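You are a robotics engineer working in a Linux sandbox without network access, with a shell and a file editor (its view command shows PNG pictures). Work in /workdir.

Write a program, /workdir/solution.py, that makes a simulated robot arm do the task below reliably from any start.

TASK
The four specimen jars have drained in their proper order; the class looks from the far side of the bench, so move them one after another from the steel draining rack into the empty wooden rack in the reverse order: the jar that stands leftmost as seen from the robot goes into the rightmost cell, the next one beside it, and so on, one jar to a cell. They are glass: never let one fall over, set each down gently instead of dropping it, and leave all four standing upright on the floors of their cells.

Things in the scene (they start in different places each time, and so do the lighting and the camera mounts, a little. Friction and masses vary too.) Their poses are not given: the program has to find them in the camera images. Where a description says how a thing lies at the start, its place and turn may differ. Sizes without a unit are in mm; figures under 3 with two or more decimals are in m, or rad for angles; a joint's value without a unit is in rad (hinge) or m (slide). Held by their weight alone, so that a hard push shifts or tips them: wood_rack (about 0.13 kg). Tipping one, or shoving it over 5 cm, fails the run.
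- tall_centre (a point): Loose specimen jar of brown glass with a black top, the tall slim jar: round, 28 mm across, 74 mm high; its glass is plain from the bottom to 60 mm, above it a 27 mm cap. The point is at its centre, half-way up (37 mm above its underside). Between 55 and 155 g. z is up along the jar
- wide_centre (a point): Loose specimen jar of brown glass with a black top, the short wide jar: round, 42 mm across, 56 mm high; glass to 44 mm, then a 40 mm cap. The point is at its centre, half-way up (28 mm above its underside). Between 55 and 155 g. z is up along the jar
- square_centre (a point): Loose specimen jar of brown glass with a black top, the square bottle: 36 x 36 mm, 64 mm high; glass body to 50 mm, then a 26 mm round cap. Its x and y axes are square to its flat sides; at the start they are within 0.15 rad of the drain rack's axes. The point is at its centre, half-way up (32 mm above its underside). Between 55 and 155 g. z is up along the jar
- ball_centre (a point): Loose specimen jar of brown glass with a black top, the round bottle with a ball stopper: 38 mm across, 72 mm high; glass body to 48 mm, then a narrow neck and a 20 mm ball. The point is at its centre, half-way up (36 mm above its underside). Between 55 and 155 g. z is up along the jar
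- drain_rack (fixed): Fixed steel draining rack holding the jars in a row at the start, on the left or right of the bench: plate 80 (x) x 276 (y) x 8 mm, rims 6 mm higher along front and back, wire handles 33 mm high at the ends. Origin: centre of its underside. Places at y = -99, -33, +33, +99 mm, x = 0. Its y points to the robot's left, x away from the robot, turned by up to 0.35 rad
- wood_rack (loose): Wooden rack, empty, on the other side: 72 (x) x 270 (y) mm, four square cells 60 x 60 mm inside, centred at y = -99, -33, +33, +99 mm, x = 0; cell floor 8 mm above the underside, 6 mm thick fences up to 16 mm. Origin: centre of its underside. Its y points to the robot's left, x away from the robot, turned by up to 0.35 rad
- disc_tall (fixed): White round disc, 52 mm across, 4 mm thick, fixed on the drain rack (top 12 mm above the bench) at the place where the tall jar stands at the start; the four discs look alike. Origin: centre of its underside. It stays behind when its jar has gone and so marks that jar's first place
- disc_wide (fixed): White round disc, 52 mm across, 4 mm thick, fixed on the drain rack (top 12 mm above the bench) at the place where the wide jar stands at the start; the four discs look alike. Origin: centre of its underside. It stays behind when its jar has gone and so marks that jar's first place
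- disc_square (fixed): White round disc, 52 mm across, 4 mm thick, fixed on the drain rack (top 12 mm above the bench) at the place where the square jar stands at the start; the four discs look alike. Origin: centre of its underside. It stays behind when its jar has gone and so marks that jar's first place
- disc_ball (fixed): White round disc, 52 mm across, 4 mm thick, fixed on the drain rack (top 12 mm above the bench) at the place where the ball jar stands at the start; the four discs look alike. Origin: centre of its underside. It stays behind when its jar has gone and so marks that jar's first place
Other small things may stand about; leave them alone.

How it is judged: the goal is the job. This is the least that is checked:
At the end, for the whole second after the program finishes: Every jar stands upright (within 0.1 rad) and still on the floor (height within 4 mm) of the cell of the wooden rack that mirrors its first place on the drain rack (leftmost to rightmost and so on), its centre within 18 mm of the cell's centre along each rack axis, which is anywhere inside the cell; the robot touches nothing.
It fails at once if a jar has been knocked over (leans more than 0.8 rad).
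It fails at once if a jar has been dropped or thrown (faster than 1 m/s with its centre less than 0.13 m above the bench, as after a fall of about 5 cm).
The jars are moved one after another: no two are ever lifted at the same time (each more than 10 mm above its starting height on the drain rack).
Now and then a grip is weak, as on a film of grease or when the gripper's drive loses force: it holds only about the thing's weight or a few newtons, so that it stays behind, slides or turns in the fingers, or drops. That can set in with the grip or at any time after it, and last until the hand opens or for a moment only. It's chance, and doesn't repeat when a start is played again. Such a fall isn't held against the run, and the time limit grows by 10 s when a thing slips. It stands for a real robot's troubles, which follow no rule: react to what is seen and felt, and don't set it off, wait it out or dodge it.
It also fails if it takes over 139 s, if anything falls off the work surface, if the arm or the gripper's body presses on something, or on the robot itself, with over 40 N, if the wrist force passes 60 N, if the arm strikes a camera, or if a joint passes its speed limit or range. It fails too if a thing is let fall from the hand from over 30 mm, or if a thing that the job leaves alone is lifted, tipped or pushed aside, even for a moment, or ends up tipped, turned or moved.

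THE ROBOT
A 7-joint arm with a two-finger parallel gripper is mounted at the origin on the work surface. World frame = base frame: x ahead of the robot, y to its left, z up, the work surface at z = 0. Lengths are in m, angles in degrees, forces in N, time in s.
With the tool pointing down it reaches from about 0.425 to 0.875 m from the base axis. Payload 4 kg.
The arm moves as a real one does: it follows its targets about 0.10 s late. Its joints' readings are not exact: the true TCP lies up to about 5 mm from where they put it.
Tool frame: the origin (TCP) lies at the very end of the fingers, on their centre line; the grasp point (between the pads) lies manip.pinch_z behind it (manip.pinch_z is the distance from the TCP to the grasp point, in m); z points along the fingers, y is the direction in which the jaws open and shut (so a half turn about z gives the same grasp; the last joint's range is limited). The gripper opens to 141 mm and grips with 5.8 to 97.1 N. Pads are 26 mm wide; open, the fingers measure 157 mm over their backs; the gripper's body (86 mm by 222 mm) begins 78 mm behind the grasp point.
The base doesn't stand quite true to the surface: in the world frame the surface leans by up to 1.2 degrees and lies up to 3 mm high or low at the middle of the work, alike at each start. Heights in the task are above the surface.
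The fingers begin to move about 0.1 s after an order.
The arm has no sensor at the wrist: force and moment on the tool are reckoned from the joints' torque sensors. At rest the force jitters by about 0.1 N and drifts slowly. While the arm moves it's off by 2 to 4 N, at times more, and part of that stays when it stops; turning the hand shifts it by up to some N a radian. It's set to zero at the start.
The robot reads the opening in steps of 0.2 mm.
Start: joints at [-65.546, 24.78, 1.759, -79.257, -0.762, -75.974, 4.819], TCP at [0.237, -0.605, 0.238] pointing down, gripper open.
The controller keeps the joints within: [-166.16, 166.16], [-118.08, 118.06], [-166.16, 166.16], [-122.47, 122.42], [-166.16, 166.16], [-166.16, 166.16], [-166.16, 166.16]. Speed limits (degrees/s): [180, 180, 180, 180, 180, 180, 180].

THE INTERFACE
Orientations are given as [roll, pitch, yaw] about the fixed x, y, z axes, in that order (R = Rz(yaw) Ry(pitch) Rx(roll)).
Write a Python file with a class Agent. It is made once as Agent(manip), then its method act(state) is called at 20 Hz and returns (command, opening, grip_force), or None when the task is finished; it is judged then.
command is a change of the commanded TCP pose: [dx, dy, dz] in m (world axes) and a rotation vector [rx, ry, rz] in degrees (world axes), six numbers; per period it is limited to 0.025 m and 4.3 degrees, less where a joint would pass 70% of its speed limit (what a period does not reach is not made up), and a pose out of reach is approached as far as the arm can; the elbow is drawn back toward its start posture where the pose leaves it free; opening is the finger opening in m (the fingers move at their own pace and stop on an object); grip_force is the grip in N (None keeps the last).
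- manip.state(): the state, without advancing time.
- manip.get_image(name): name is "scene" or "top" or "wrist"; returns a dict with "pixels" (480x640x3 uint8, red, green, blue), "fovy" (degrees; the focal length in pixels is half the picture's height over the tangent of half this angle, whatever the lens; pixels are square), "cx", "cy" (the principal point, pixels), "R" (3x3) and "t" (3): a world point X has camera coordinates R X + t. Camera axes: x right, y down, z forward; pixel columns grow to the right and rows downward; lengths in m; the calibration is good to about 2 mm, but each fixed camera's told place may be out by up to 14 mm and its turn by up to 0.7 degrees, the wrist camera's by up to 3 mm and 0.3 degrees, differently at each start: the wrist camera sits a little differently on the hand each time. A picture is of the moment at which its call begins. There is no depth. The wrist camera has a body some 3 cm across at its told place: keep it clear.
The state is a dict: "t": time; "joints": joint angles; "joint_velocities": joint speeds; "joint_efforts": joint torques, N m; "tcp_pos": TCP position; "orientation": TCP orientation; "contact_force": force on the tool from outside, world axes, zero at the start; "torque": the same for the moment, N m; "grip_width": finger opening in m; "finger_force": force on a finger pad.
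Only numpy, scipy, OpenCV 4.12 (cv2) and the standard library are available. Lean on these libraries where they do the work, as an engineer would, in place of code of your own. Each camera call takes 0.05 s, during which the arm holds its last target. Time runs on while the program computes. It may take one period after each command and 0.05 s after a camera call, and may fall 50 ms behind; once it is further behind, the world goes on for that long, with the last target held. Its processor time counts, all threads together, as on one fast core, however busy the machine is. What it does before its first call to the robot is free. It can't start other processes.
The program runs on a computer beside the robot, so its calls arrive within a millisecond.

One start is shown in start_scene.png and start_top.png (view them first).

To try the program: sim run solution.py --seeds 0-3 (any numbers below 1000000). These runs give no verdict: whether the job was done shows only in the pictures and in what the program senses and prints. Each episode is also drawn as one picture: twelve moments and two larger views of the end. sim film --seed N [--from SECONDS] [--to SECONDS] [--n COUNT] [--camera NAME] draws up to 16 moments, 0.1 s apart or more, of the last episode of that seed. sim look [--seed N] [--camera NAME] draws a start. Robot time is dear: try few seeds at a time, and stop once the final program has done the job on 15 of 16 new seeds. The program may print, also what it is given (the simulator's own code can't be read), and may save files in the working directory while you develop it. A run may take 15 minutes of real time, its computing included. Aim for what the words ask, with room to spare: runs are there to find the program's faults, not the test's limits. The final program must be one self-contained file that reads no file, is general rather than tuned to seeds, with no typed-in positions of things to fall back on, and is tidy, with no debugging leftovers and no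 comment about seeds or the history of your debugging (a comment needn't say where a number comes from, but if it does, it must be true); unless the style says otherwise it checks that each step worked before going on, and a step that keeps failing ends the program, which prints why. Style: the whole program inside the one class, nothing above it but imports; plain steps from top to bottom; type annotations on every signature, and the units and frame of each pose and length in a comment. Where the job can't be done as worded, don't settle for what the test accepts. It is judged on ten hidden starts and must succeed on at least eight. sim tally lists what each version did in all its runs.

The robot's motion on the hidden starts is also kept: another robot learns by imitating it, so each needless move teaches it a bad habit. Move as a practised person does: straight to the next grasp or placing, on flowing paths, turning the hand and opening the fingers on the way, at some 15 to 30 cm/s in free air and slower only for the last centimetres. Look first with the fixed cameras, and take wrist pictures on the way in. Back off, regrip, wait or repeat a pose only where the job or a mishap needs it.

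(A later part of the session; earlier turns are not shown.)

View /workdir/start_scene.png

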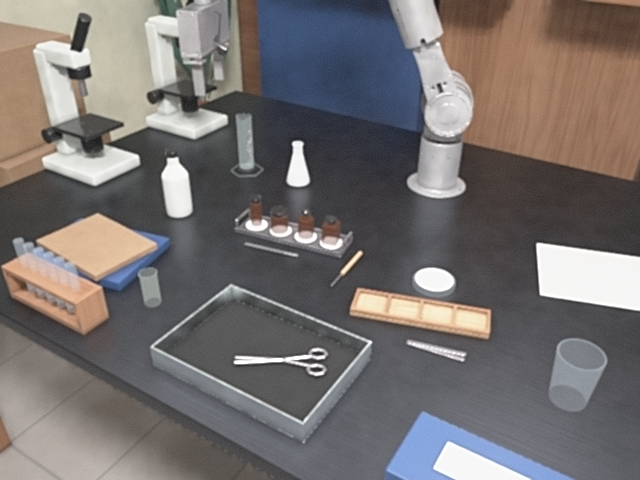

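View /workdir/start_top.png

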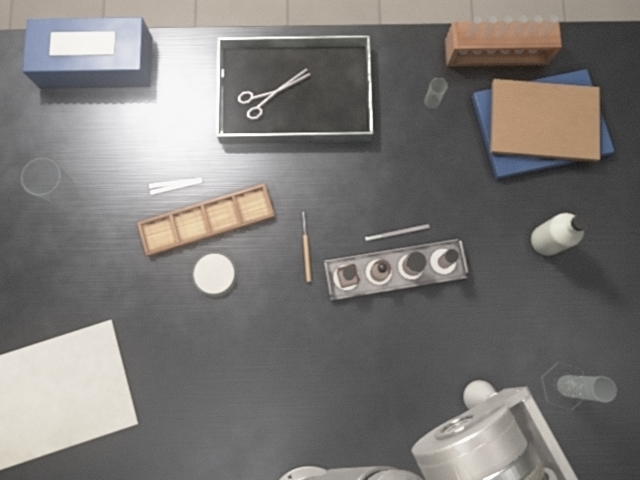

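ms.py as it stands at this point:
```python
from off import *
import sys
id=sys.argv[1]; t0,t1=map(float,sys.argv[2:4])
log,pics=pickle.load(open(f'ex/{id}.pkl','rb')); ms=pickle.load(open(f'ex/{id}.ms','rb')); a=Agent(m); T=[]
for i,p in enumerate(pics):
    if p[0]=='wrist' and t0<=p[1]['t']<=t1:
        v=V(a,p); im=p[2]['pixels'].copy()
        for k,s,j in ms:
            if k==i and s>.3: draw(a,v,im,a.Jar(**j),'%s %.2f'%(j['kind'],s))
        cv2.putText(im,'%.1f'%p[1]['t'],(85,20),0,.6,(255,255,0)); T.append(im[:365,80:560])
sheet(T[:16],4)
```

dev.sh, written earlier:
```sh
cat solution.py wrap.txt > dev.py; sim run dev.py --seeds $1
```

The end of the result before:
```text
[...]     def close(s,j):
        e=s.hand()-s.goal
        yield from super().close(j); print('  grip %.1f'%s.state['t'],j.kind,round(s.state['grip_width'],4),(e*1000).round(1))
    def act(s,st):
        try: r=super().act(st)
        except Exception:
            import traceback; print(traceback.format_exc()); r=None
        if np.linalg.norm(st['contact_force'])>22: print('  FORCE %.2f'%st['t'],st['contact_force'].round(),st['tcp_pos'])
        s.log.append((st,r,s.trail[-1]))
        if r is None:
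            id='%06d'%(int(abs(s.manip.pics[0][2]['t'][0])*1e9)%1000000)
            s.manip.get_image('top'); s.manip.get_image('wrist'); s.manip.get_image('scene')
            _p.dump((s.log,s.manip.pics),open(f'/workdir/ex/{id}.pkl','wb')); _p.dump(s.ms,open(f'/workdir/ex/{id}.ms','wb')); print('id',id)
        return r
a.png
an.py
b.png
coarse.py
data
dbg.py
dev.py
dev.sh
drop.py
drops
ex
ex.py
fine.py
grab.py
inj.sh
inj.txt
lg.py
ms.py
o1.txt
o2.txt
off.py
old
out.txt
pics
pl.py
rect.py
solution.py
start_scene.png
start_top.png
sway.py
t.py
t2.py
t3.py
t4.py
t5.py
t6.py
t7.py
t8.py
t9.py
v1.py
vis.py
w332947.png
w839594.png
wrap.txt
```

```bash
cd /workdir && sed -n 270,630p solution.py
```

```bash
cd /workdir && sh dev.sh 23-24 2>&1 | grep -v -e Warn -e 'o=s'
```

```text
        top, turned upright by a quarter turn of the hand, and stood on the same spot.
        """
        radius = self.SHAPES[jar.kind][0] / 2
        x, y = self.free_spot(jar)
        bench, yaw = self.bench(y), np.arctan2(y, x) - np.pi / 2
        laid = np.array([x, y, bench + max(radius, 0.017), yaw, 0.0])
        jar.point, jar.heading = np.array([x, y, bench + radius]), jar.heading - self.goal[3] + yaw
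        yield from self.cross(laid, self.GRASP)
        self.stroke(self.raised(laid, 0.025), self.VERTICAL)
        yield from self.lower(laid, 0.008)
        yield from self.release(jar)
        yield from self.wait(self.stroke(self.raised(laid, 0.06), self.VERTICAL) - 0.2)
        overhead = self.goal - 0.05 * np.array([np.cos(yaw), np.sin(yaw), 0, 0, 0])   # for the camera
        yield from self.wait(self.stroke(overhead))
        yield from self.aim(jar, self.turns(jar) + self.turns(self.reversed(jar)), 0.016)

        pivot = 0.023   # m above the bench: the leaning fingers' corners stay clear of it
        side = np.sign(np.cos(jar.heading - yaw))   # +1 if its top points along the tool's x
        yaw += np.arctan(np.tan(jar.heading - yaw))
        leaning = np.array([*jar.point[:2], bench + pivot, yaw, side * np.pi / 4])
        yield from self.wait(self.stroke(self.at_height(leaning, self.goal[2])) - 0.4)
        self.stroke(self.raised(leaning, 0.008), self.VERTICAL)
        yield from self.lower(leaning, 0.0)
        yield from self.lift(jar, bench + 0.075)

        stood = np.array([*jar.point[:2], bench + self.GRASP, yaw, -side * np.pi / 4])
        yield from self.wait(self.stroke(self.at_height(stood, self.goal[2])) - 0.2)
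        self.stroke(self.raised(stood, 0.012), self.VERTICAL)
        yield from self.lower(stood, 0.012)
        yield from self.release(jar)
        offset = (pivot - radius) * np.array([np.cos(jar.heading), np.sin(jar.heading), 0.0])
        jar.point, jar.heading, jar.lying = stood[:3] + offset, yaw + np.pi / 2, False

    def free_spot(self, jar: Jar) -> np.ndarray:
        """World xy of bare bench with room for the hand to lean to the left and right."""
        grain = 0.004   # m per cell of the map
        corner, size = np.array([0.3, -0.4]), np.array([125, 200])
        slopes = self.slopes(self.start_view, corner - self.top_error, size, grain, 0.0)
        bare = np.hypot(*slopes)[..., :2].max(axis=2) < 1.2
        room = cv2.distanceTransform(bare.astype(np.uint8), cv2.DIST_L2, 5) * grain
        spots = corner + grain * np.indices(size).reshape(2, -1).T
        distance = np.linalg.norm(spots, axis=1)
        outward = spots / distance[:, None]
        margin = room.ravel() - 0.045   # m to spare, first around the jar and the fingers
        for other in self.jars:
            if other is not jar:
                away = other.point[:2] - spots
                radial = np.abs(np.sum(away * outward, axis=1))
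                sideways = np.abs(away[:, 0] * outward[:, 1] - away[:, 1] * outward[:, 0])
                body = np.maximum(radial - 0.135, sideways - 0.155)
                camera = np.maximum(radial - 0.045, sideways - 0.235)
                margin = np.minimum.reduce([margin, body, camera])
        margin[(distance < 0.45) | (distance > 0.63) | (outward[:, 0] < 0.92)] = -np.inf
        if margin.max() < -0.008:
            raise RuntimeError(f"no room on the bench to stand the {jar.kind} jar up")
        return spots[margin.argmax()]

    # ---- Where things are ----

    def bench(self, y: float) -> float:
        """World z of the leaning bench at world y."""
        return self.racks["drain"][2] + self.slope * (y - self.racks["drain"][1])

    def learn_slope(self, run: float, surplus: float) -> None:
        """Take in that over run m of world y the bench rises surplus m more than was thought."""
        self.slope = np.clip(self.slope + surplus * run / (run**2 + 0.01), -0.021, 0.021)
        self.racks["wood"][2] = self.bench(self.racks["wood"][1])

    def clearance(self, hang: float) -> float:
        """World z of the grasp point at which what hangs this far below it clears the jars."""
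        return max(rack[2] for rack in self.racks.values()) + self.CLEAR + hang

    def slot(self, name: str, index: int) -> np.ndarray:
        """Hand pose that holds a jar standing in one place of a rack, jaws across the row."""
        x, y, _, yaw = self.racks[name]
        x, y = x - np.sin(yaw) * self.PLACES[index], y + np.cos(yaw) * self.PLACES[index]
        return np.array([x, y, self.bench(y) + self.FLOOR[name] + self.GRASP, yaw - np.pi / 2, 0.0])

    def in_rack_frame(self, name: str, point: np.ndarray) -> np.ndarray:
        """The xy of a world point in a rack's own frame."""
        rack = self.racks[name]
        return Rotation.from_euler("z", -rack[3]).apply(point - rack[:3])[:2]

    def rack_under(self, point: np.ndarray) -> str | None:
        return next((name for name, half in self.HALF_SIZE.items()
                     if np.all(np.abs(self.in_rack_frame(name, point)) < half)), None)

    def in_cell(self, jar: Jar) -> bool:
        offset = self.in_rack_frame("wood", jar.point) - [0.0, self.PLACES[jar.cell]]
        play = (self.CELL - self.SHAPES[jar.kind][0]) / 2
        return not jar.lying and jar.tipped is None and np.abs(offset).max() < play + 0.001

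    def grip_pose(self, jar: Jar) -> np.ndarray:
        """Hand pose that grips the jar from above."""
        x, y, z = jar.point
        if not jar.lying:
            return np.array([x, y, z, jar.heading - np.pi / 2, 0.0])
        least_yaw = np.arctan2(y, x) - np.radians(150)   # keeps the last joint in its range
        lowest = self.bench(y) + (0.030 if self.rack_under(jar.point) else 0.017)
        return np.array([x, y, max(z, lowest), least_yaw + (jar.heading - least_yaw) % np.pi, 0.0])

    @staticmethod
    def at_height(pose: np.ndarray, z: float) -> np.ndarray:
        return np.r_[pose[:2], z, pose[3:]]

    @staticmethod
    def raised(pose: np.ndarray, rise: float) -> np.ndarray:
        return np.r_[pose[:2], pose[2] + rise, pose[3:]]

    # ---- Arm and fingers ----

    def cross(self, target: np.ndarray, hang: float) -> Generator:
        """Travel to above a hand pose, clear of the jars; ends when it is time to descend."""
        height = self.clearance(hang)
        if self.goal[2] < height - 0.01:
            top = self.stroke(self.at_height(self.goal, height), self.VERTICAL)
            yield from self.wait(top - 0.4)
        self.stroke(self.at_height(target, height))
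        arrival = self.rest()
        while self.clock < arrival - 0.3:
            if self.slipped and self.clock < arrival - 0.7 and self.goal[2] <= height:
                self.stroke(self.raised(self.goal, 0.02), 0.05)   # the jar now hangs lower
            yield from self.step()

    def creep_start(self, target: np.ndarray) -> np.ndarray:
        """Hand pose from which to creep down to a set-down; a slipped jar hangs lower."""
        return self.raised(target, 0.030 if self.slipped else 0.006)

    def lower(self, target: np.ndarray, depth: float) -> Generator[Any, None, bool]:
        """Finish the descent, creeping to at most depth below a hand pose. True on contact."""
        forces = [self.state["contact_force"][2]] * 3   # N, upwards
        slipped, creeping = self.slipped, False
        while self.strokes or not creeping:
            if self.slipped and not slipped:   # the jar may now reach the floor early
                slipped, creeping = True, False
                self.halt()
                self.stroke(self.at_height(target, min(self.goal[2], self.creep_start(target)[2])))
            if not creeping and self.clock >= self.rest() - 0.2:
                creeping = True
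                # A weak grip yields, so that no contact would be felt.
                bottom = self.raised(target, -min(depth, 0.004) if self.weak_for else -depth)
                if self.goal[2] > bottom[2]:
                    self.stroke(bottom, self.CREEP, ramp=0.15)
            yield from self.step()
            free = np.median(forces[-8:])
            fast = self.trail[-4][2] - self.trail[-3][2] > 2 * self.CREEP * self.PERIOD
            forces.append(self.state["contact_force"][2])
            if forces[-1] - free > (8.0 if fast else 4.0):
                self.strokes, self.touching = [], True
                self.goal = self.at_height(self.trail[-1], self.hand()[2])
                yield from self.step()
                if self.state["contact_force"][2] - free > 3.0:
                    return True
                creeping = False
        return False

    def close(self, jar: Jar) -> Generator:
        """Shut the fingers and check that they have met the jar's glass."""
        self.opening, self.touching = 0.0, True
        met = 0   # periods for which the fingers have stood pressing on something
        for period in range(20):
            width = self.state["grip_width"]
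            yield from self.step()
            stopped = period > 3 and width - self.state["grip_width"] < 0.0005
            met += stopped and self.state["finger_force"] > 2.0
            if met >= (1 if self.state["finger_force"] > self.WEAK else 3):
                break
        narrower = 0.009 if jar.lying else 0.003   # m; a lying jar may be gripped above its axis
        if not -narrower < self.state["grip_width"] - self.SHAPES[jar.kind][0] < 0.007:
            raise self.Mishap("the fingers did not meet its glass")
        self.holding, self.weak_for = True, int(self.state["finger_force"] < self.WEAK)

    def release(self, jar: Jar) -> Generator:
        self.opening = self.SHAPES[jar.kind][0] + self.PLAY
        self.holding, self.slipped, self.touching = False, False, True
        for _ in range(20):
            yield from self.step()
            if self.state["grip_width"] > self.SHAPES[jar.kind][0] + 0.008:
                return
        raise RuntimeError("the fingers do not open")

    def hand(self) -> np.ndarray:
        """The measured hand pose."""
        angles = np.radians(self.state["orientation"])
        back = Rotation.from_euler("xyz", angles).apply([0.0, 0.0, self.manip.pinch_z])
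        return np.r_[self.state["tcp_pos"] - back, angles[2], angles[1]]

    def stroke(self, target: np.ndarray, speed: float = TRAVEL, ramp: float = 0.45) -> float:
        """Add a smooth move from the goal to a hand pose; returns the clock time of its end.

        Strokes that overlap in time add up, which rounds corners and blends in corrections.
        """
        way = target - self.goal
        cruise = max(np.linalg.norm(way[:3]) / speed, np.linalg.norm(way[3:]) / self.TURN)
        ramp = min(ramp, np.sqrt(ramp * cruise) + 0.05)
        cruise = max(cruise, ramp)
        self.strokes.append((self.clock, cruise, ramp, way))
        self.goal, self.touching = target, False
        return self.clock + cruise + ramp

    def halt(self) -> float:
        """Replace all strokes by a short braking; returns the clock time of its end."""
        ramp = 0.15
        way = (self.trail[-1] - self.trail[-2]) / self.span * ramp
        self.strokes = [(self.clock - ramp, ramp, ramp, way)]
        self.goal = self.trail[-1] + way / 2
        return self.clock + ramp

    def rest(self) -> float:
        """The clock time at which all strokes have ended."""
        return max((sum(stroke[:3]) for stroke in self.strokes), default=self.clock)

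    def wait(self, time: float) -> Generator:
        while self.clock < time:
            yield from self.step()

    def step(self, ahead: float = 0.0) -> Generator:
        """Send one period's command, then check the grip and the force on the tool."""
        self.span, self.owed = self.PERIOD + self.owed + ahead, 0.0
        self.clock += self.span
        self.strokes = [stroke for stroke in self.strokes if self.clock < sum(stroke[:3])]
        if self.touching and self.state["contact_force"][2] > 6.0:   # ease off what it rests on
            self.goal = self.raised(self.goal, 0.0008)
        pose = self.goal.copy()
        for start, cruise, ramp, way in self.strokes:
            since = np.maximum(self.clock - start - np.array([0.0, cruise]), 0.0)
            share = np.minimum(since / ramp, 1.0)
            covered = ramp * (share**3 - share**4 / 2) + np.maximum(since - ramp, 0.0)
            pose -= way * (1.0 - (covered[0] - covered[1]) / cruise)

        new, last = (Rotation.from_euler("xyz", [np.pi, p[4], p[3]]) for p in (pose, self.trail[-1]))
        shift, turn = (pose - self.trail[-1])[:3], (new * last.inv()).as_rotvec()
        if not self.touching:
            # Commands are relative, so drift is removed along the axes that are at rest:
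            # only slowly in x and y, where the arm sways easily.
            still = np.ptp(self.trail, axis=0) < 0.003
            drift = np.clip(self.trail[-3] - self.hand(), -0.01, 0.01)[:3]
            shift += [0.02, 0.02, 0.08] * drift * still[:3]
            actual = Rotation.from_euler("xyz", self.state["orientation"], degrees=True)
            turn += 0.03 * (last * actual.inv()).as_rotvec() * still[3:].all()
        self.trail = self.trail[1:] + [pose]
        yield np.r_[shift, np.degrees(turn)], self.opening, self.GRIP

        if np.linalg.norm(self.state["contact_force"]) > 40.0 and not self.touching:
            raise RuntimeError("the hand has run into something")
        weak = self.holding and self.state["finger_force"] < self.WEAK
        self.weak_for = self.weak_for + 1 if weak else 0
        self.slipped |= weak
        if weak and self.state["finger_force"] < 1.0:
            raise self.Mishap("slipped out of the fingers")

    # ---- Pictures ----

    def snapshot(self) -> Generator[Any, None, View]:
        """A wrist picture on the move; the period it takes is made up before and after."""
        yield from self.step(ahead=self.PERIOD / 2)
        self.owed = self.PERIOD / 2
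        return self.view("wrist")

    def view(self, camera: str) -> View:
        image = self.manip.get_image(camera)
        focal = image["pixels"].shape[0] / 2 / np.tan(np.radians(image["fovy"]) / 2)
        lens = np.array([[focal, 0, image["cx"]], [0, focal, image["cy"]], [0, 0, 1]])
        turn, shift = np.array(image["R"]), np.array(image["t"])
        r, g, b = cv2.split(cv2.GaussianBlur(image["pixels"].astype(np.float32), (0, 0), 0.7))
        cues = cv2.merge([                      # scaled so that a clear edge is a step of 1 or more
            5 * np.log((r + g + b) / 3 + 20),   # brightness: steel and discs
            (r - b) / 20,                       # redness: wood against the bench
            (2 * g - r - b) / 6,                # greenness: cell floor against fence, even in shade
            10 * np.log((r + 20) / (g + 20)),   # tint: brown glass
        ])
        if camera == "wrist":
            cues[345:] = np.nan                 # pixel rows filled by the gripper's body
        return self.View(lens @ np.c_[turn, shift], -turn.T @ shift, cues)

    @staticmethod
    def project(view: View, points: np.ndarray) -> np.ndarray:
        """World points to pixels (column, row)."""
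        rays = points @ view.projection[:, :3].T + view.projection[:, 3]
        return rays[..., :2] / rays[..., 2:]

    @staticmethod
    def unproject(view: View, pixel: np.ndarray, z: float) -> np.ndarray:
        """The world point at height z that a pixel (column, row) shows."""
        ray = np.linalg.solve(view.projection[:, :3], np.r_[pixel, 1.0])
        return view.eye + ray * (z - view.eye[2]) / ray[2]

    def hide(self, view: View, points: np.ndarray) -> None:
        """Blank the part of the view that a set of world points covers."""
        hull = cv2.convexHull(self.project(view, points).astype(np.int32))
        cv2.fillConvexPoly(view.cues, hull, (np.nan,) * 4)

    @staticmethod
    def slopes(view: View, corner: np.ndarray, size: np.ndarray, grain: float,
               z: float) -> list[np.ndarray]:
        """The cues' slopes along world x and y, on a level map at height z.

        The map's rows run along x and its columns along y from corner, grain m apart.
        """
        to_world = np.array([[0, grain, corner[0]], [grain, 0, corner[1]], [0, 0, z], [0, 0, 1]])
        level = cv2.warpPerspective(view.cues, view.projection @ to_world, size[::-1].tolist(),
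                                    flags=cv2.INTER_LINEAR | cv2.WARP_INVERSE_MAP,
                                    borderValue=(np.nan,) * 4)
        return [np.nan_to_num(cv2.Sobel(level, -1, du, 1 - du, scale=0.25)) for du in (0, 1)]

    # ---- Finding the racks ----

    def rack_model(self, name: str) -> np.ndarray:
        """Points on a rack's edges, in its own frame, across which a cue falls outwards.

        Columns: x, y, outward normal x and y, z of the wall's foot and top, +1 if the wall
        faces outwards or -1 if inwards, and the cue's index.
        """
        def box(y: float, half_x: float, half_y: float, *wall: float) -> list[tuple]:
            along = np.linspace(0.005 - half_y, half_y - 0.005, int(half_y / 0.005))
            across = np.linspace(0.005 - half_x, half_x - 0.005, int(half_x / 0.003))
            return ([(s * half_x, y + a, s, 0, *wall) for s in (-1, 1) for a in along]
                    + [(a, y + s * half_y, 0, s, *wall) for s in (-1, 1) for a in across])

        floor = self.FLOOR[name]
        if name == "wood":
            rows = box(0.0, *self.HALF_SIZE[name], 0.0, 0.016, 1, 1)
            for y in self.PLACES:
                rows += box(y, self.CELL / 2, self.CELL / 2, floor, 0.016, -1, 2)
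        else:
            rows = box(0.0, *self.HALF_SIZE[name], 0.0, floor, 1, 0)
            rows += [(0.026 * c, y + 0.026 * s, c, s, floor, floor, 1, 0)
                     for y in self.PLACES for c, s in self.circle(32)]
        return np.array(rows)

    @staticmethod
    def circle(count: int) -> np.ndarray:
        angles = np.linspace(0, 2 * np.pi, count, endpoint=False)
        return np.c_[np.cos(angles), np.sin(angles)]

    def measure(self, name: str, view: View) -> bool:
        """Update a rack's pose from a wrist picture. False if the picture does not show it."""
        model, guess = self.models[name], self.racks[name]
        if np.isfinite(self.contrast(view, model, guess, 0.001)).mean() < 0.2:
            return False
        reach = 0.018 if self.seen else 0.032   # m; the first look reveals the top camera's error
        pose, _ = self.search(view, model, guess, (reach, reach),
                              guess[3] + np.array([-0.02, 0.0, 0.02]), 0.0015)
        z_doubt = 0.0005 if self.jars else 0.005   # m; later pictures show too little to judge z
        pose = self.refine(view, model, pose, 0.001, z_doubt, 0.02)
        if np.nanmean(self.contrast(view, model, pose, 0.001)) < 0.15:
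            return False
        if not self.seen:
            self.top_error = (pose - guess)[:2]
            self.racks = {other: rack + np.r_[self.top_error, 0, 0] for other, rack in self.racks.items()}
        self.racks[name] = pose
        self.seen.add(name)
        return True

    @staticmethod
    def edges(view: View, model: np.ndarray, pose: np.ndarray) -> tuple[np.ndarray, np.ndarray]:
        """World points and normals of a rack's edges: a wall's foot if visible, else its top."""
        cos, sin = np.cos(pose[3]), np.sin(pose[3])
        turn = np.array([[cos, sin], [-sin, cos]])
        points, normals = model[:, :2] @ turn + pose[:2], model[:, 2:4] @ turn
        facing = np.sum((view.eye[:2] - points) * normals, axis=1) * model[:, 6] > 0
```

```text
seed 23: ran (34.3 s)
  peaks (forces smoothed over 0.04 s; joint_speed as a share of its limit): {'wrist_N': 9.58, 'joint_speed': 0.28}
  printed:
      r 2.0 wood True [ 2.5 13.4  9.2 20.6] 0.56
      r 3.9 drain True [-2.7  1.4  1.4 13. ] 0.54
      m 4.5 wide 0.89 [1.8 3.8] turn 0.00  
      grip 5.5 wide 0.0416 [-2.1  2.2  0.3  6.6 -4.1]
      hand 6.1  [1.5 9.7]
      hand 8.9  [ 1.  11.4]
      r 8.9 wood True [-1.8  1.6  0.   2.1] 0.43
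      set 9.8 True [ 0.3 -0.7  0.5  1.4 -1.6] 
      m 10.5 wide 0.91 [ 0.  -3.3] turn 0.00  
      m 13.1 tall 0.90 [1.1 1. ] turn 0.00  
      grip 14.2 tall 0.0276 [ 0.2 -1.8 -1.9 -0.8 -2.7]
      hand 14.8  [-0.8  3. ]
      hand 17.1  [-1.   2.9]
      r 17.1 wood True [  1.8  -1.    0.1 -13.7] 0.51
      set 18.1 True [ 0.4  0.3 -2.3 -0.2  0.9] 
      m 18.8 tall 0.88 [ 0.7 -2.7] turn 0.00  
      m 20.9 square 0.85 [-0.7  0.6] turn 0.05  
      grip 22.0 square 0.0363 [ 0.5 -1.8 -1.5 -2.  -1.5]
      hand 22.6  [-1.1  1.9]
      hand 24.4  [-0.7  1.8]
      r 24.4 wood True [ 0.2 -0.2  0.4  4.3] 0.49
      set 25.6 True [ 0.6 -0.  -4.7 -0.6 -0. ] 
      m 26.3 square 0.88 [ 0.5 -0.7] turn 0.00  
      m 27.9 ball 0.94 [0.7 1.1] turn 0.00  
      grip 29.0 ball 0.0377 [-0.  -0.8 -0.8 -1.5 -1. ]
      hand 29.5  [-1.1 -0.3]
      hand 30.9  [-1.   0.2]
      r 30.9 wood True [ 0.5  0.7  0.3 -0.2] 0.51
      set 31.7 True [0.6 0.6 1.8 0.  1.4] 
      m 32.5 ball 0.90 [0.1 0.6] turn 0.00  
    All four jars stand in their cells.
    id 259474
seed 24: ran (37.2 s)
  peaks (forces smoothed over 0.04 s; joint_speed as a share of its limit): {'wrist_N': 17.96, 'joint_speed': 0.28}
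  printed:
      r 1.9 drain True [ 14.8 -21.4   8.5   4.9] 0.58
      m 2.5 tall 0.83 [0.8 1.3] turn 0.00  
      grip 3.6 tall 0.0276 [-0.3 -1.3  2.1  2.1 -5.5]
      hand 4.1  [0.9 2.2]
      hand 5.8  [2.5 1.5]
      r 5.8 wood True [  2.7   3.7  -0.  -11.2] 0.41
      set 6.8 True [-0.  -0.7 -0.8  1.6 -2.6] 
      m 7.6 tall 0.83 [-1.1 -3.6] turn 0.00  
      m 9.5 wide 0.86 [0.8 2.1] turn 0.00  
      grip 10.6 wide 0.0416 [-0.1 -0.3 -1.   1.  -0.7]
      hand 11.1  [2.  1.6]
      hand 13.2  [2.2 2.1]
      r 13.2 wood True [-1.4  0.3  0.  15.2] 0.51
      set 14.4 True [ 0.2 -0.1 -3.5  1.5 -0.6] 
      m 15.2 wide 0.84 [-0.3 -3.2] turn 0.00  
      m 17.5 ball 0.94 [-2.5  2.1] turn 0.00  
      grip 18.6 ball 0.0377 [ 0.5  0.1 -1.5  1.4  0.6]
    19.9 s, ball jar: weak grip, gripping again
      m 20.2 ball 0.77 [1.8 0. ] turn 0.00  
      grip 20.9 ball 0.0377 [-1.6  0.5 -2.  -0.1  0.8]
      hand 21.4  [1.5 1.6]
      hand 23.9  [2.5 1.5]
      r 23.9 wood True [0.5 0.1 0.2 0.4] 0.48
      set 25.2 True [ 0.3  0.6 -4.7  2.1  0.4] 
      m 25.9 ball 0.87 [-0.5 -1.8] turn 0.00  
      m 28.8 square 0.80 [-2.5  2.9] turn -0.10  
      grip 29.9 square 0.0359 [ 0.1  0.4 -1.9  1.   0.6]
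      hand 30.4  [ 2.  -0.2]
      hand 33.5  [ 1.9 -0.5]
      r 33.5 wood True [0.5 0.1 0.1 0.5] 0.53
      set 34.6 True [ 0.4  0.6 -2.1  3.1  0.3] 
      m 35.4 square 0.85 [-0. -0.] turn 0.00  
    All four jars stand in their cells.
    id 749418
seed 23 drawn, picture: /workdir/pics/film_46_23.png
seed 24 drawn, picture: /workdir/pics/film_46_24.png
2 run
```

```bash
cd /workdir && cat lg.py t9.py; python3 lg.py 259474 3.6 6.2; python3 ms.py 259474 3 11
```

View /workdir/pics/film_46_23.png

```text
import pickle,numpy as np,sys
np.set_printoptions(precision=4,suppress=True,linewidth=200)
log,pics=pickle.load(open(f'ex/{sys.argv[1]}.pkl','rb'))
for st,r,p in log:
    if float(sys.argv[2])<=st['t']<=float(sys.argv[3]): print('%.2f'%st['t'],st['tcp_pos'],p[:3]-[0,0,.0115],st['contact_force'].round(1),'%.4f %.1f'%(st['grip_width'],st['finger_force']),r and r[1])
from off import *
for f in sorted(glob.glob('ex/*.ms')):
    log,pics=pickle.load(open(f[:-2]+'pkl','rb')); ms=pickle.load(open(f,'rb')); a=Agent(m)
    for i,p in enumerate(pics[:-3]):
        if p[0]=='wrist' and p[1]['finger_force']>3:
            j=a.Jar(**[x for x in ms if x[0]<i][-1][2]); a.state=p[1]; v=V(a,p)
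            if j.lying: continue
            sl,off=a.in_hand(v,j); nx=[x for x in ms if x[0]==i+1]; a.racks=pics[i+1][3]
            if nx and a.rack_under(nx[0][2]['point'])=='wood':
                L=[x for x in log if p[1]['t']<x[0]['t']]; n=next(n for n,x in enumerate(L) if x[1][1]>0)
                print(f[3:9],'%5.1f %6s'%(p[1]['t'],j.kind),sl,(off*1e3).round(1),'after release',((nx[0][2]['point']-L[n][0]['tcp_pos'])[:2]*1e3).round(1))
            else: print(f[3:9],'%5.1f %6s'%(p[1]['t'],j.kind),sl,(off*1e3).round(1),'lift')
3.60 [0.5859 0.1907 0.2316] [0.6034 0.2311 0.2218] [-1.7 -2.3  0.3] 0.0681 0.0 0.068
3.65 [0.5915 0.203  0.2293] [0.6088 0.2435 0.2152] [-1.4 -3.   0.6] 0.0681 0.0 0.068
3.70 [0.5971 0.2157 0.2256] [0.6142 0.2557 0.2071] [-2.2 -1.1  0.6] 0.0681 0.0 0.068
3.75 [0.6022 0.2285 0.2202] [0.6192 0.2672 0.1979] [-1.6 -1.6 -0.7] 0.0681 0.0 0.068
3.80 [0.6071 0.2412 0.2133] [0.6256 0.2818 0.183 ] [-1.5 -0.5 -0.4] 0.0681 0.0 0.068
3.85 [0.6123 0.2535 0.2049] [0.63   0.2926 0.168 ] [-1.6 -2.1  0.7] 0.0681 0.0 0.068
3.95 [0.6198 0.2773 0.185 ] [0.6318 0.2986 0.1579] [-1.8 -0.  -2.1] 0.0681 0.0 0.068
4.00 [0.6217 0.2854 0.1771] [0.6326 0.304  0.148 ] [-2.2  0.7  1.4] 0.0681 0.0 0.068
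4.05 [0.6254 0.2938 0.1662] [0.6327 0.3086 0.1386] [ 2.6  0.5 -0.2] 0.0681 0.0 0.068
4.10 [0.6264 0.3012 0.1557] [0.6325 0.312  0.1303] [-1.3  0.1 -0.6] 0.0681 0.0 0.068
4.15 [0.6279 0.3071 0.1465] [0.6323 0.3142 0.1235] [-0.3 -0.7 -0.2] 0.0681 0.0 0.068
4.20 [0.6295 0.3122 0.1385] [0.6322 0.3151 0.1182] [ 0.1 -0.8 -1. ] 0.0681 0.0 0.068
4.25 [0.63   0.3156 0.131 ] [0.6321 0.3153 0.1141] [-1.3  0.4 -1.4] 0.0681 0.0 0.068
4.30 [0.6303 0.3166 0.1243] [0.6321 0.3153 0.1104] [-1.2  0.3 -1.5] 0.0681 0.0 0.068
4.35 [0.6309 0.3161 0.119 ] [0.6321 0.3153 0.1067] [-1.1 -0.9 -1. ] 0.0681 0.0 0.068
4.40 [0.6317 0.315  0.1146] [0.6321 0.3153 0.0994] [-1.4 -1.1 -0.5] 0.0681 0.0 0.068
4.45 [0.6326 0.3138 0.1106] [0.6324 0.3157 0.0893] [-1.8 -1.1 -0.3] 0.0681 0.0 0.068
4.55 [0.6333 0.3105 0.1011] [0.6329 0.3169 0.0812] [-0.   0.7 -0.4] 0.0681 0.0 0.068
4.60 [0.6342 0.3079 0.0959] [0.6336 0.3183 0.0725] [0.6 0.5 2.5] 0.0681 0.0 0.068
4.65 [0.6356 0.3062 0.0879] [0.6339 0.319  0.0639] [-1.4 -2.9  2. ] 0.0681 0.0 0.068
4.70 [0.6357 0.308  0.0791] [0.634  0.3191 0.0558] [-1.1 -2.7  0.2] 0.0681 0.0 0.068
4.75 [0.6351 0.3117 0.0702] [0.634  0.3191 0.0487] [-1.7 -1.  -0.9] 0.0681 0.0 0.068
4.80 [0.6342 0.3153 0.0615] [0.634  0.3191 0.0429] [-0.5 -0.5 -1.2] 0.0681 0.0 0.068
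4.85 [0.6331 0.3186 0.0536] [0.634  0.3191 0.0386] [-1.8 -0.9 -0.5] 0.0681 0.0 0.068
4.90 [0.6324 0.3206 0.0469] [0.634  0.3191 0.0356] [-1.3 -1.2 -0.5] 0.0681 0.0 0.068
4.95 [0.6318 0.3217 0.0416] [0.634  0.3191 0.034 ] [-1.4 -0.2  0.1] 0.0681 0.0 0.068
5.00 [0.6313 0.3222 0.0377] [0.634  0.3191 0.0333] [-1.5  0.1 -1.4] 0.0681 0.0 0.068
5.05 [0.6312 0.3223 0.0352] [0.634  0.3191 0.0332] [-2.  -0.8 -0.9] 0.0681 0.0 0.068
5.10 [0.6315 0.3221 0.0339] [0.634  0.3191 0.0332] [-1.2 -0.2 -0.5] 0.0681 0.0 0.068
5.15 [0.6319 0.3213 0.0334] [0.634  0.3191 0.0332] [-0.7 -0.5  0.4] 0.0681 0.0 0.0
5.20 [0.6322 0.3201 0.0332] [0.634  0.3191 0.0332] [-0.8 -0.5 -0.1] 0.0681 0.0 0.0
5.25 [0.6326 0.3185 0.033 ] [0.634  0.3191 0.0332] [-0.9 -0.5 -0.5] 0.0681 0.0 0.0
5.30 [0.6331 0.3166 0.0328] [0.634  0.3191 0.0332] [-1.2 -0.3 -0.1] 0.0649 0.0 0.0
5.35 [0.6338 0.3144 0.0326] [0.634  0.3191 0.0332] [-0.9  0.1  0.1] 0.0592 0.0 0.0
5.40 [0.6345 0.3117 0.0324] [0.634  0.3191 0.0332] [-1.2 -1.3 -1.3] 0.0525 0.0 0.0
5.45 [0.6342 0.3099 0.0325] [0.634  0.3191 0.0332] [ 0.  -3.1 -1.5] 0.0457 0.0 0.0
5.50 [0.6339 0.3105 0.0324] [0.634  0.3191 0.0332] [-0.6 -1.6 -1.8] 0.0416 15.0 0.0
5.55 [0.6335 0.3125 0.0324] [0.634  0.3191 0.0333] [-1.3 -1.  -1.7] 0.0416 15.0 0.0
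5.60 [0.6328 0.3153 0.0324] [0.634  0.3191 0.0341] [-0.9 -0.6 -2.2] 0.0416 15.0 0.0
5.65 [0.6319 0.3185 0.0325] [0.634  0.3191 0.036 ] [-1.9  1.7 -2. ] 0.0416 15.0 0.0
5.70 [0.6316 0.3206 0.033 ] [0.634  0.3191 0.0393] [-1.2 -0.4 -2.3] 0.0416 15.0 0.0
5.75 [0.6314 0.3221 0.0337] [0.634  0.3191 0.0443] [-1.2 -0.1 -2.1] 0.0416 15.0 0.0
5.80 [0.6309 0.3227 0.0346] [0.634  0.3191 0.051 ] [-0.3 -0.  -2.8] 0.0416 15.0 0.0
5.85 [0.6299 0.3225 0.0371] [0.634  0.3191 0.0591] [-1.2  1.  -4.3] 0.0416 15.0 0.0
5.90 [0.6298 0.3215 0.0425] [0.634  0.3191 0.0683] [-1.9  0.2 -4.4] 0.0416 15.0 0.0
5.95 [0.6309 0.3203 0.0501] [0.634  0.3191 0.0782] [-1.8  0.3 -2.9] 0.0416 15.0 0.0
6.00 [0.6323 0.3189 0.0594] [0.634  0.3191 0.0882] [-0.7 -0.7 -2.7] 0.0416 15.0 0.0
6.05 [0.6339 0.3172 0.0696] [0.634  0.3191 0.1028] [-2.5 -2.5 -1.1] 0.0416 15.0 0.0
6.10 [0.6353 0.3151 0.08  ] [0.6339 0.3186 0.1155] [-2.  -1.6 -2.9] 0.0416 15.0 0.0
6.20 [0.6381 0.3123 0.1006] [0.6338 0.3169 0.1221] [ 0.1 -1.8 -0.5] 0.0416 15.0 0.0
```

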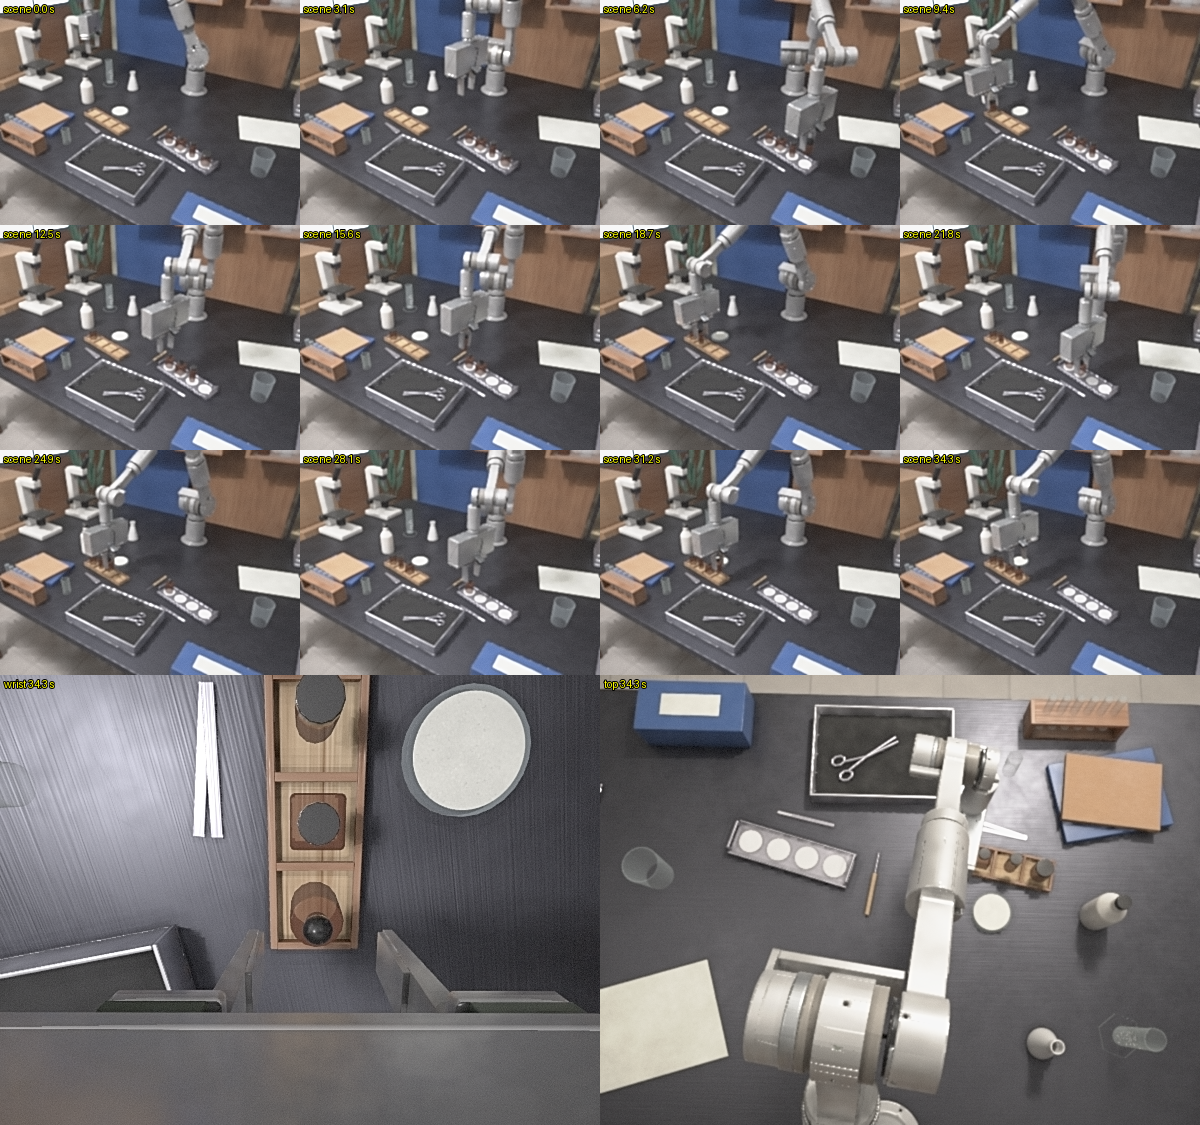

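```bash
cd /workdir && cat sway.py; python3 - <<'E'
import pickle,numpy as np,glob,os
np.set_printoptions(precision=2,suppress=True,linewidth=200)
log,pics=pickle.load(open('ex/259474.pkl','rb'))
for st,r,p in log:
    if 3.5<st['t']<7 or int(round(st['t']*20))%10==0 and st['t']<3.5: print('%.2f'%st['t'],np.array(st['joints']),np.array(st['joint_velocities']), '%.1f'%(1e3*(st['tcp_pos'][1]-p[1])))
E
python3 - <<'E'
import pickle,numpy as np,glob,os
np.set_printoptions(precision=1,suppress=True,linewidth=200)
for f in sorted(glob.glob('/workdir/ex/*.pkl'),key=os.path.getmtime):
    try: log,pics=pickle.load(open(f,'rb'))
    except: continue
    if len(log[0])<3: continue
    out=[]
    for i in range(1,len(log)):
        if log[i][0]['finger_force']>2 and log[i-1][0]['finger_force']<=2:
            e=np.array([l[0]['tcp_pos'][:2]-l[2][:2] for l in log[i-8:i+1]])*1e3
            out.append('%.0f@(%.2f,%.2f)'%(np.abs(e).max(),*log[i][0]['tcp_pos'][:2]))
    print(f[-10:-4],*out)
E
```

```text
import pickle,sys,numpy as np
for id in sys.argv[1:]:
    log,_=pickle.load(open(f'ex/{id}.pkl','rb')); P=np.array([p for _,_,p in log]); out=[]
    E=np.array([s['tcp_pos'][:2]-p[:2] for s,_,p in log])*1e3
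    for i in range(1,len(log)-1):
        if (log[i][1][1]==0)!=(log[i-1][1][1]==0): out.append(np.linalg.norm(E[i-6:i+9],axis=1).max().round(1))
    print(id,*out)
0.00 [-65.73  25.06   1.96 -79.53  -0.57 -75.83   4.87] [ 0.19 -0.57  0.15  0.4   0.01 -0.16 -0.  ] -0.0
0.50 [-62.62  22.07   1.34 -83.59  -0.61 -74.51   8.92] [ 19.19 -17.55  -2.19 -25.15   0.71   8.09  25.14] -34.1
1.00 [-51.41  13.39   1.07 -95.66  -0.38 -71.01  25.15] [ 23.33 -15.55   1.85 -20.38   0.     5.03  36.16] -35.5
1.50 [ -39.42    6.87    3.54 -103.73   -0.47  -69.42   44.83] [ 24.22 -10.13   7.32 -11.89  -0.47   1.63  41.98] -35.1
2.00 [ -27.19    3.66    7.94 -107.39   -0.64  -68.99   66.71] [27.25 -2.51  6.2  -2.57 -0.78  0.46 47.5 ] -47.9
2.50 [ -15.31    4.33   12.67 -106.72   -1.28  -69.25   88.86] [24.21  6.17  8.29  6.83 -2.32 -0.65 43.36] -37.9
3.00 [  -3.39    9.4    15.92 -100.91   -3.07  -70.37  109.56] [23.22 13.73  4.29 16.38 -4.72 -3.73 38.59] -39.3
3.55 [  8.92  18.57  17.24 -89.14  -6.05 -73.6  128.84] [21.44 20.07  0.5  25.55 -5.81 -6.52 31.1 ] -40.4
3.60 [  9.98  19.59  17.25 -87.88  -6.35 -73.88 130.38] [21.17 20.75  0.03 24.79 -6.16 -4.66 30.56] -40.4
3.65 [ 11.04  20.66  17.25 -86.67  -6.67 -74.06 131.9 ] [20.87 22.14 -0.06 23.51 -6.3  -2.3  30.04] -40.4
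3.70 [ 12.08  21.8   17.25 -85.53  -6.99 -74.1  133.4 ] [20.85 23.7  -0.08 21.96 -6.46  0.27 29.52] -40.1
3.75 [ 13.13  23.02  17.25 -84.47  -7.32 -74.05 134.87] [20.66 25.03  0.01 20.5  -6.58  1.62 28.9 ] -38.8
3.80 [ 14.17  24.3   17.22 -83.5   -7.64 -73.85 136.29] [20.59 26.18 -1.19 18.28 -6.43  6.17 27.88] -40.5
3.85 [ 15.2   25.63  17.11 -82.61  -7.98 -73.47 137.68] [20.72 28.38 -2.92 18.   -7.92  7.49 28.76] -39.1
3.95 [ 16.82  28.1   17.21 -81.47  -8.53 -72.23 139.87] [12.25 16.44  3.48  7.79 -2.22  2.72 15.93] -21.3
4.00 [ 17.7   29.04  16.92 -81.03  -8.78 -71.86 140.66] [ 19.55  20.97 -10.17   6.67  -5.61  17.3   16.23] -18.6
4.05 [ 18.53  30.07  16.55 -80.88  -9.   -70.75 141.39] [10.69 19.43 -0.01  2.69 -2.13 16.88 12.5 ] -14.7
4.10 [ 19.04  30.95  16.51 -80.86  -9.12 -69.93 141.9 ] [11.06 16.38 -3.19 -0.15 -1.72 15.94  7.98] -10.8
4.15 [ 19.61  31.72  16.27 -80.86  -9.24 -69.08 142.22] [11.12 13.96 -5.46 -0.04 -2.19 16.9   4.93] -7.1
4.20 [ 20.12  32.36  16.01 -80.89  -9.34 -68.24 142.41] [ 7.85 11.48 -3.35 -2.1  -1.52 15.86  2.74] -3.0
4.25 [ 20.5   32.88  15.77 -81.05  -9.35 -67.49 142.5 ] [ 6.24  9.46 -5.53 -3.95  0.31 13.3   1.13] 0.3
4.30 [ 20.77  33.31  15.47 -81.25  -9.35 -66.88 142.53] [ 4.25  7.42 -6.22 -4.06 -0.17 11.36 -0.02] 1.3
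4.35 [ 20.95  33.63  15.15 -81.45  -9.36 -66.36 142.53] [ 3.21  5.64 -6.41 -3.7  -0.02  9.5  -0.03] 0.9
4.40 [ 21.09  33.89  14.84 -81.62  -9.36 -65.91 142.52] [ 2.38  4.66 -5.97 -3.35  0.    8.67 -1.48] -0.2
4.45 [ 21.18  34.12  14.53 -81.8   -9.32 -65.45 142.44] [ 1.27  4.77 -6.2  -3.84  1.33 10.27 -1.59] -1.9
4.55 [ 21.19  34.63  14.07 -82.24  -9.18 -64.59 142.35] [-1.36  4.17 -2.88 -3.31  0.58  4.06 -0.49] -6.5
4.60 [ 21.27  34.93  13.7  -82.46  -9.15 -64.11 142.33] [  5.46   8.76 -13.48  -5.05  -0.59  15.62  -0.23] -10.3
4.65 [ 21.42  35.43  13.26 -82.73  -9.15 -63.32 142.33] [ 3.5  11.12 -5.72 -5.54 -2.21 16.12  1.93] -12.8
4.70 [ 21.68  36.01  13.02 -82.98  -9.15 -62.47 142.35] [ 6.43 11.75 -3.83 -4.83  0.47 17.77 -0.09] -11.1
4.75 [ 22.    36.59  12.88 -83.24  -9.1  -61.58 142.35] [ 5.65 11.33 -2.05 -5.56  0.97 18.11 -0.07] -7.4
4.80 [ 22.27  37.13  12.78 -83.53  -9.06 -60.68 142.35] [ 5.03 10.08 -1.67 -5.95  0.78 17.37 -0.23] -3.8
4.85 [ 22.51  37.61  12.71 -83.82  -9.   -59.86 142.34] [ 5.61  9.11 -3.91 -5.13  4.12 15.78 -1.71] -0.5
4.90 [ 22.83  38.02  12.45 -84.08  -8.94 -59.11 142.33] [ 6.07  7.39 -5.23 -4.3   1.25 12.86 -0.1 ] 1.5
4.95 [ 23.11  38.35  12.18 -84.26  -8.88 -58.57 142.3 ] [ 5.06  5.91 -5.33 -3.1   1.52  9.09 -1.14] 2.6
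5.00 [ 23.34  38.6   11.92 -84.39  -8.8  -58.18 142.24] [ 3.93  4.11 -4.93 -1.87  1.67  6.53 -1.45] 3.1
5.05 [ 23.51  38.76  11.68 -84.45  -8.71 -57.91 142.16] [ 2.98  2.48 -4.52 -0.7   2.04  4.27 -1.68] 3.3
5.10 [ 23.63  38.86  11.46 -84.46  -8.6  -57.76 142.08] [ 1.84  1.2  -4.42  0.12  2.15  2.24 -1.68] 3.0
5.15 [ 23.71  38.9   11.25 -84.46  -8.49 -57.68 142.  ] [ 1.06  0.56 -4.04 -0.12  2.15  1.1  -1.7 ] 2.2
5.20 [ 23.74  38.92  11.06 -84.46  -8.37 -57.64 141.91] [ 0.29  0.25 -3.77 -0.07  2.5   0.37 -1.76] 1.0
5.25 [ 23.73  38.93  10.88 -84.46  -8.24 -57.63 141.82] [-0.42  0.2  -3.64  0.06  2.31  0.04 -1.89] -0.6
5.30 [ 23.69  38.94  10.71 -84.46  -8.13 -57.63 141.73] [-1.3   0.27 -3.4   0.08  2.27  0.01 -1.79] -2.5
5.35 [ 23.63  38.96  10.53 -84.46  -8.01 -57.63 141.64] [ 0.04  0.48 -5.19  0.2   1.92  0.21 -1.32] -4.7
5.40 [ 23.73  38.98  10.15 -84.46  -7.91 -57.62 141.55] [ 1.67  0.31 -6.12  0.31  2.2  -1.75 -1.67] -7.3
5.45 [ 23.83  39.     9.89 -84.43  -7.82 -57.77 141.48] [ 1.37  0.42 -2.67  1.12  1.67 -4.87 -1.83] -9.2
5.50 [ 23.95  39.02   9.78 -84.38  -7.7  -57.78 141.41] [ 2.76  0.58 -1.36  1.23  2.66  1.05 -2.07] -8.6
5.55 [ 24.09  39.05   9.74 -84.32  -7.57 -57.75 141.33] [ 2.64  0.47  0.22  1.08  2.42  0.33 -1.7 ] -6.6
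5.60 [ 24.22  39.07   9.78 -84.26  -7.46 -57.73 141.24] [ 2.63  0.43  1.56  1.06  2.22  0.49 -1.66] -3.8
5.65 [ 24.39  39.08   9.82 -84.2   -7.32 -57.69 141.15] [ 4.92  0.17 -2.28  1.04  1.94  2.05 -1.43] -0.6
5.70 [ 24.63  39.08   9.69 -84.13  -7.22 -57.66 141.06] [ 4.56 -0.02 -2.78  1.79  1.96 -0.39 -1.67] 1.5
5.75 [ 24.84  39.08   9.54 -84.03  -7.11 -57.7  140.98] [ 3.66  0.09 -2.82  2.48  2.36 -1.76 -1.91] 3.0
5.80 [ 25.01  39.08   9.4  -83.89  -7.   -57.92 140.89] [ 2.56 -0.63 -2.54  2.64  2.93 -6.54 -1.89] 3.6
5.85 [ 25.1   38.95   9.29 -83.73  -6.84 -58.34 140.79] [  0.84  -4.41  -1.81   3.98   3.45 -10.59  -2.06] 3.4
5.90 [ 25.11  38.65   9.18 -83.48  -6.69 -58.96 140.68] [ -0.17  -7.58  -2.34   5.77   2.51 -12.88  -1.99] 2.4
5.95 [ 25.08  38.22   9.08 -83.13  -6.55 -59.66 140.57] [ -1.15  -9.68  -1.73   8.07   2.95 -15.34  -2.28] 1.2
6.00 [ 24.99  37.7    9.   -82.7   -6.4  -60.49 140.45] [ -2.09 -11.09  -1.49   9.24   2.94 -17.78  -2.36] -0.2
6.05 [ 24.87  37.13   8.94 -82.21  -6.25 -61.42 140.34] [ -2.92 -11.15  -1.12  10.09   3.1  -19.21  -2.32] -1.9
6.10 [ 24.71  36.58   8.88 -81.68  -6.09 -62.42 140.22] [ -1.26 -11.04  -3.25  11.44   2.7  -21.92  -2.2 ] -3.4
6.20 [ 24.74  35.52   8.56 -80.59  -5.9  -64.27 140.02] [ -0.81  -7.03   0.03   7.75   2.3  -10.4   -1.9 ] -4.6
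6.25 [ 24.73  35.15   8.56 -80.2   -5.76 -64.92 139.91] [  0.14  -8.35   1.29   8.39   2.51 -18.31  -3.17] -0.6
6.30 [ 24.73  34.69   8.68 -79.82  -5.62 -65.82 139.72] [ -0.29  -9.28   3.67   6.19   2.47 -16.49  -4.76] 5.9
6.35 [ 24.76  34.24   8.79 -79.63  -5.43 -66.42 139.4 ] [ 2.93 -8.58 -2.18  0.63  2.19 -5.59 -7.43] 15.2
6.40 [ 24.89  33.81   8.66 -79.64  -5.26 -66.73 138.96] [  1.97  -8.79  -3.04  -1.16   3.74  -6.58 -10.2 ] 25.1
6.45 [ 24.71  33.33   8.61 -79.85  -4.97 -66.81 138.28] [ -6.77  -9.96  -3.3   -7.1    3.8   -0.5  -15.28] 34.9
6.50 [ 24.24  32.82   8.33 -80.4   -4.82 -66.82 137.48] [-11.66 -10.28  -7.36 -14.24   2.84  -0.14 -17.12] 38.4
6.55 [ 23.59  32.29   7.92 -81.23  -4.65 -66.67 136.55] [-14.18 -10.51  -8.29 -17.89   3.69   5.53 -20.22] 38.5
6.60 [ 22.84  31.74   7.53 -82.17  -4.43 -66.32 135.48] [-15.68 -11.36  -7.51 -19.11   5.01   7.64 -22.3 ] 38.2
6.65 [ 22.02  31.16   7.16 -83.14  -4.18 -65.92 134.31] [-16.94 -11.63  -7.4  -19.49   4.78   8.07 -24.13] 37.6
6.70 [ 21.15  30.58   6.8  -84.1   -3.94 -65.51 133.07] [-18.02 -11.32  -7.09 -19.18   4.84   8.29 -24.98] 36.6
6.75 [ 20.23  30.03   6.45 -85.04  -3.7  -65.11 131.79] [-18.84 -11.07  -7.07 -18.3    4.73   7.94 -25.83] 35.3
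6.80 [ 19.26  29.5    6.1  -85.93  -3.47 -64.72 130.49] [-18.81 -10.21  -8.24 -17.27   4.52   7.82 -26.23] 33.6
6.85 [ 18.4   29.     5.65 -86.78  -3.28 -64.36 129.21] [-17.6  -10.01  -7.33 -16.53   4.39   5.9  -25.18] 31.9
6.90 [ 17.53  28.51   5.33 -87.58  -3.07 -64.11 127.94] [-17.61  -9.31  -4.71 -15.69   4.28   3.95 -25.59] 31.7
6.95 [ 16.69  28.06   5.05 -88.34  -2.83 -63.92 126.61] [-16.92  -8.75  -5.99 -14.73   4.74   3.99 -27.23] 32.4
332947 3@(0.47,-0.03) 1@(0.46,-0.09) 1@(0.44,-0.15) 1@(0.43,-0.22)
482676 2@(0.47,0.36) 2@(0.45,0.30) 1@(0.45,0.29) 2@(0.43,0.24) 1@(0.41,0.17)
354159 3@(0.48,-0.11) 1@(0.53,0.20) 11@(0.63,0.04) 4@(0.63,0.03) 1@(0.50,-0.17) 1@(0.55,0.07) 17@(0.62,-0.07) 1@(0.64,-0.10) 16@(0.62,-0.07) 9@(0.62,-0.06) 1@(0.52,-0.24) 0@(0.54,-0.30) 0@(0.50,0.05) 11@(0.63,-0.05) 4@(0.62,-0.06)
570252 2@(0.54,0.31) 1@(0.53,-0.11) 2@(0.53,-0.11) 10@(0.49,-0.20) 9@(0.49,-0.20) 9@(0.49,-0.20) 0@(0.49,-0.21) 2@(0.52,0.24) 2@(0.50,0.18) 0@(0.51,-0.05) 2@(0.51,-0.05) 9@(0.42,-0.17) 0@(0.42,-0.18) 1@(0.48,0.11)
021752 6@(0.54,-0.06) 1@(0.55,-0.13) 2@(0.56,-0.13) 1@(0.57,-0.20) 0@(0.47,0.11) 1@(0.47,0.11) 8@(0.41,-0.18) 0@(0.40,-0.19)
116191 2@(0.49,-0.01) 1@(0.49,-0.07) 1@(0.49,-0.14) 2@(0.49,-0.20)
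708898 2@(0.56,-0.03) 1@(0.57,-0.09) 1@(0.57,-0.16) 1@(0.58,-0.23)
960767 2@(0.63,0.26) 2@(0.61,0.20) 2@(0.59,0.14) 2@(0.58,0.07)
259474 9@(0.63,0.31) 2@(0.62,0.25) 2@(0.60,0.19) 1@(0.58,0.13)
749418 2@(0.44,-0.19) 0@(0.44,-0.25) 1@(0.44,-0.32) 2@(0.44,-0.32) 1@(0.44,-0.38)
```

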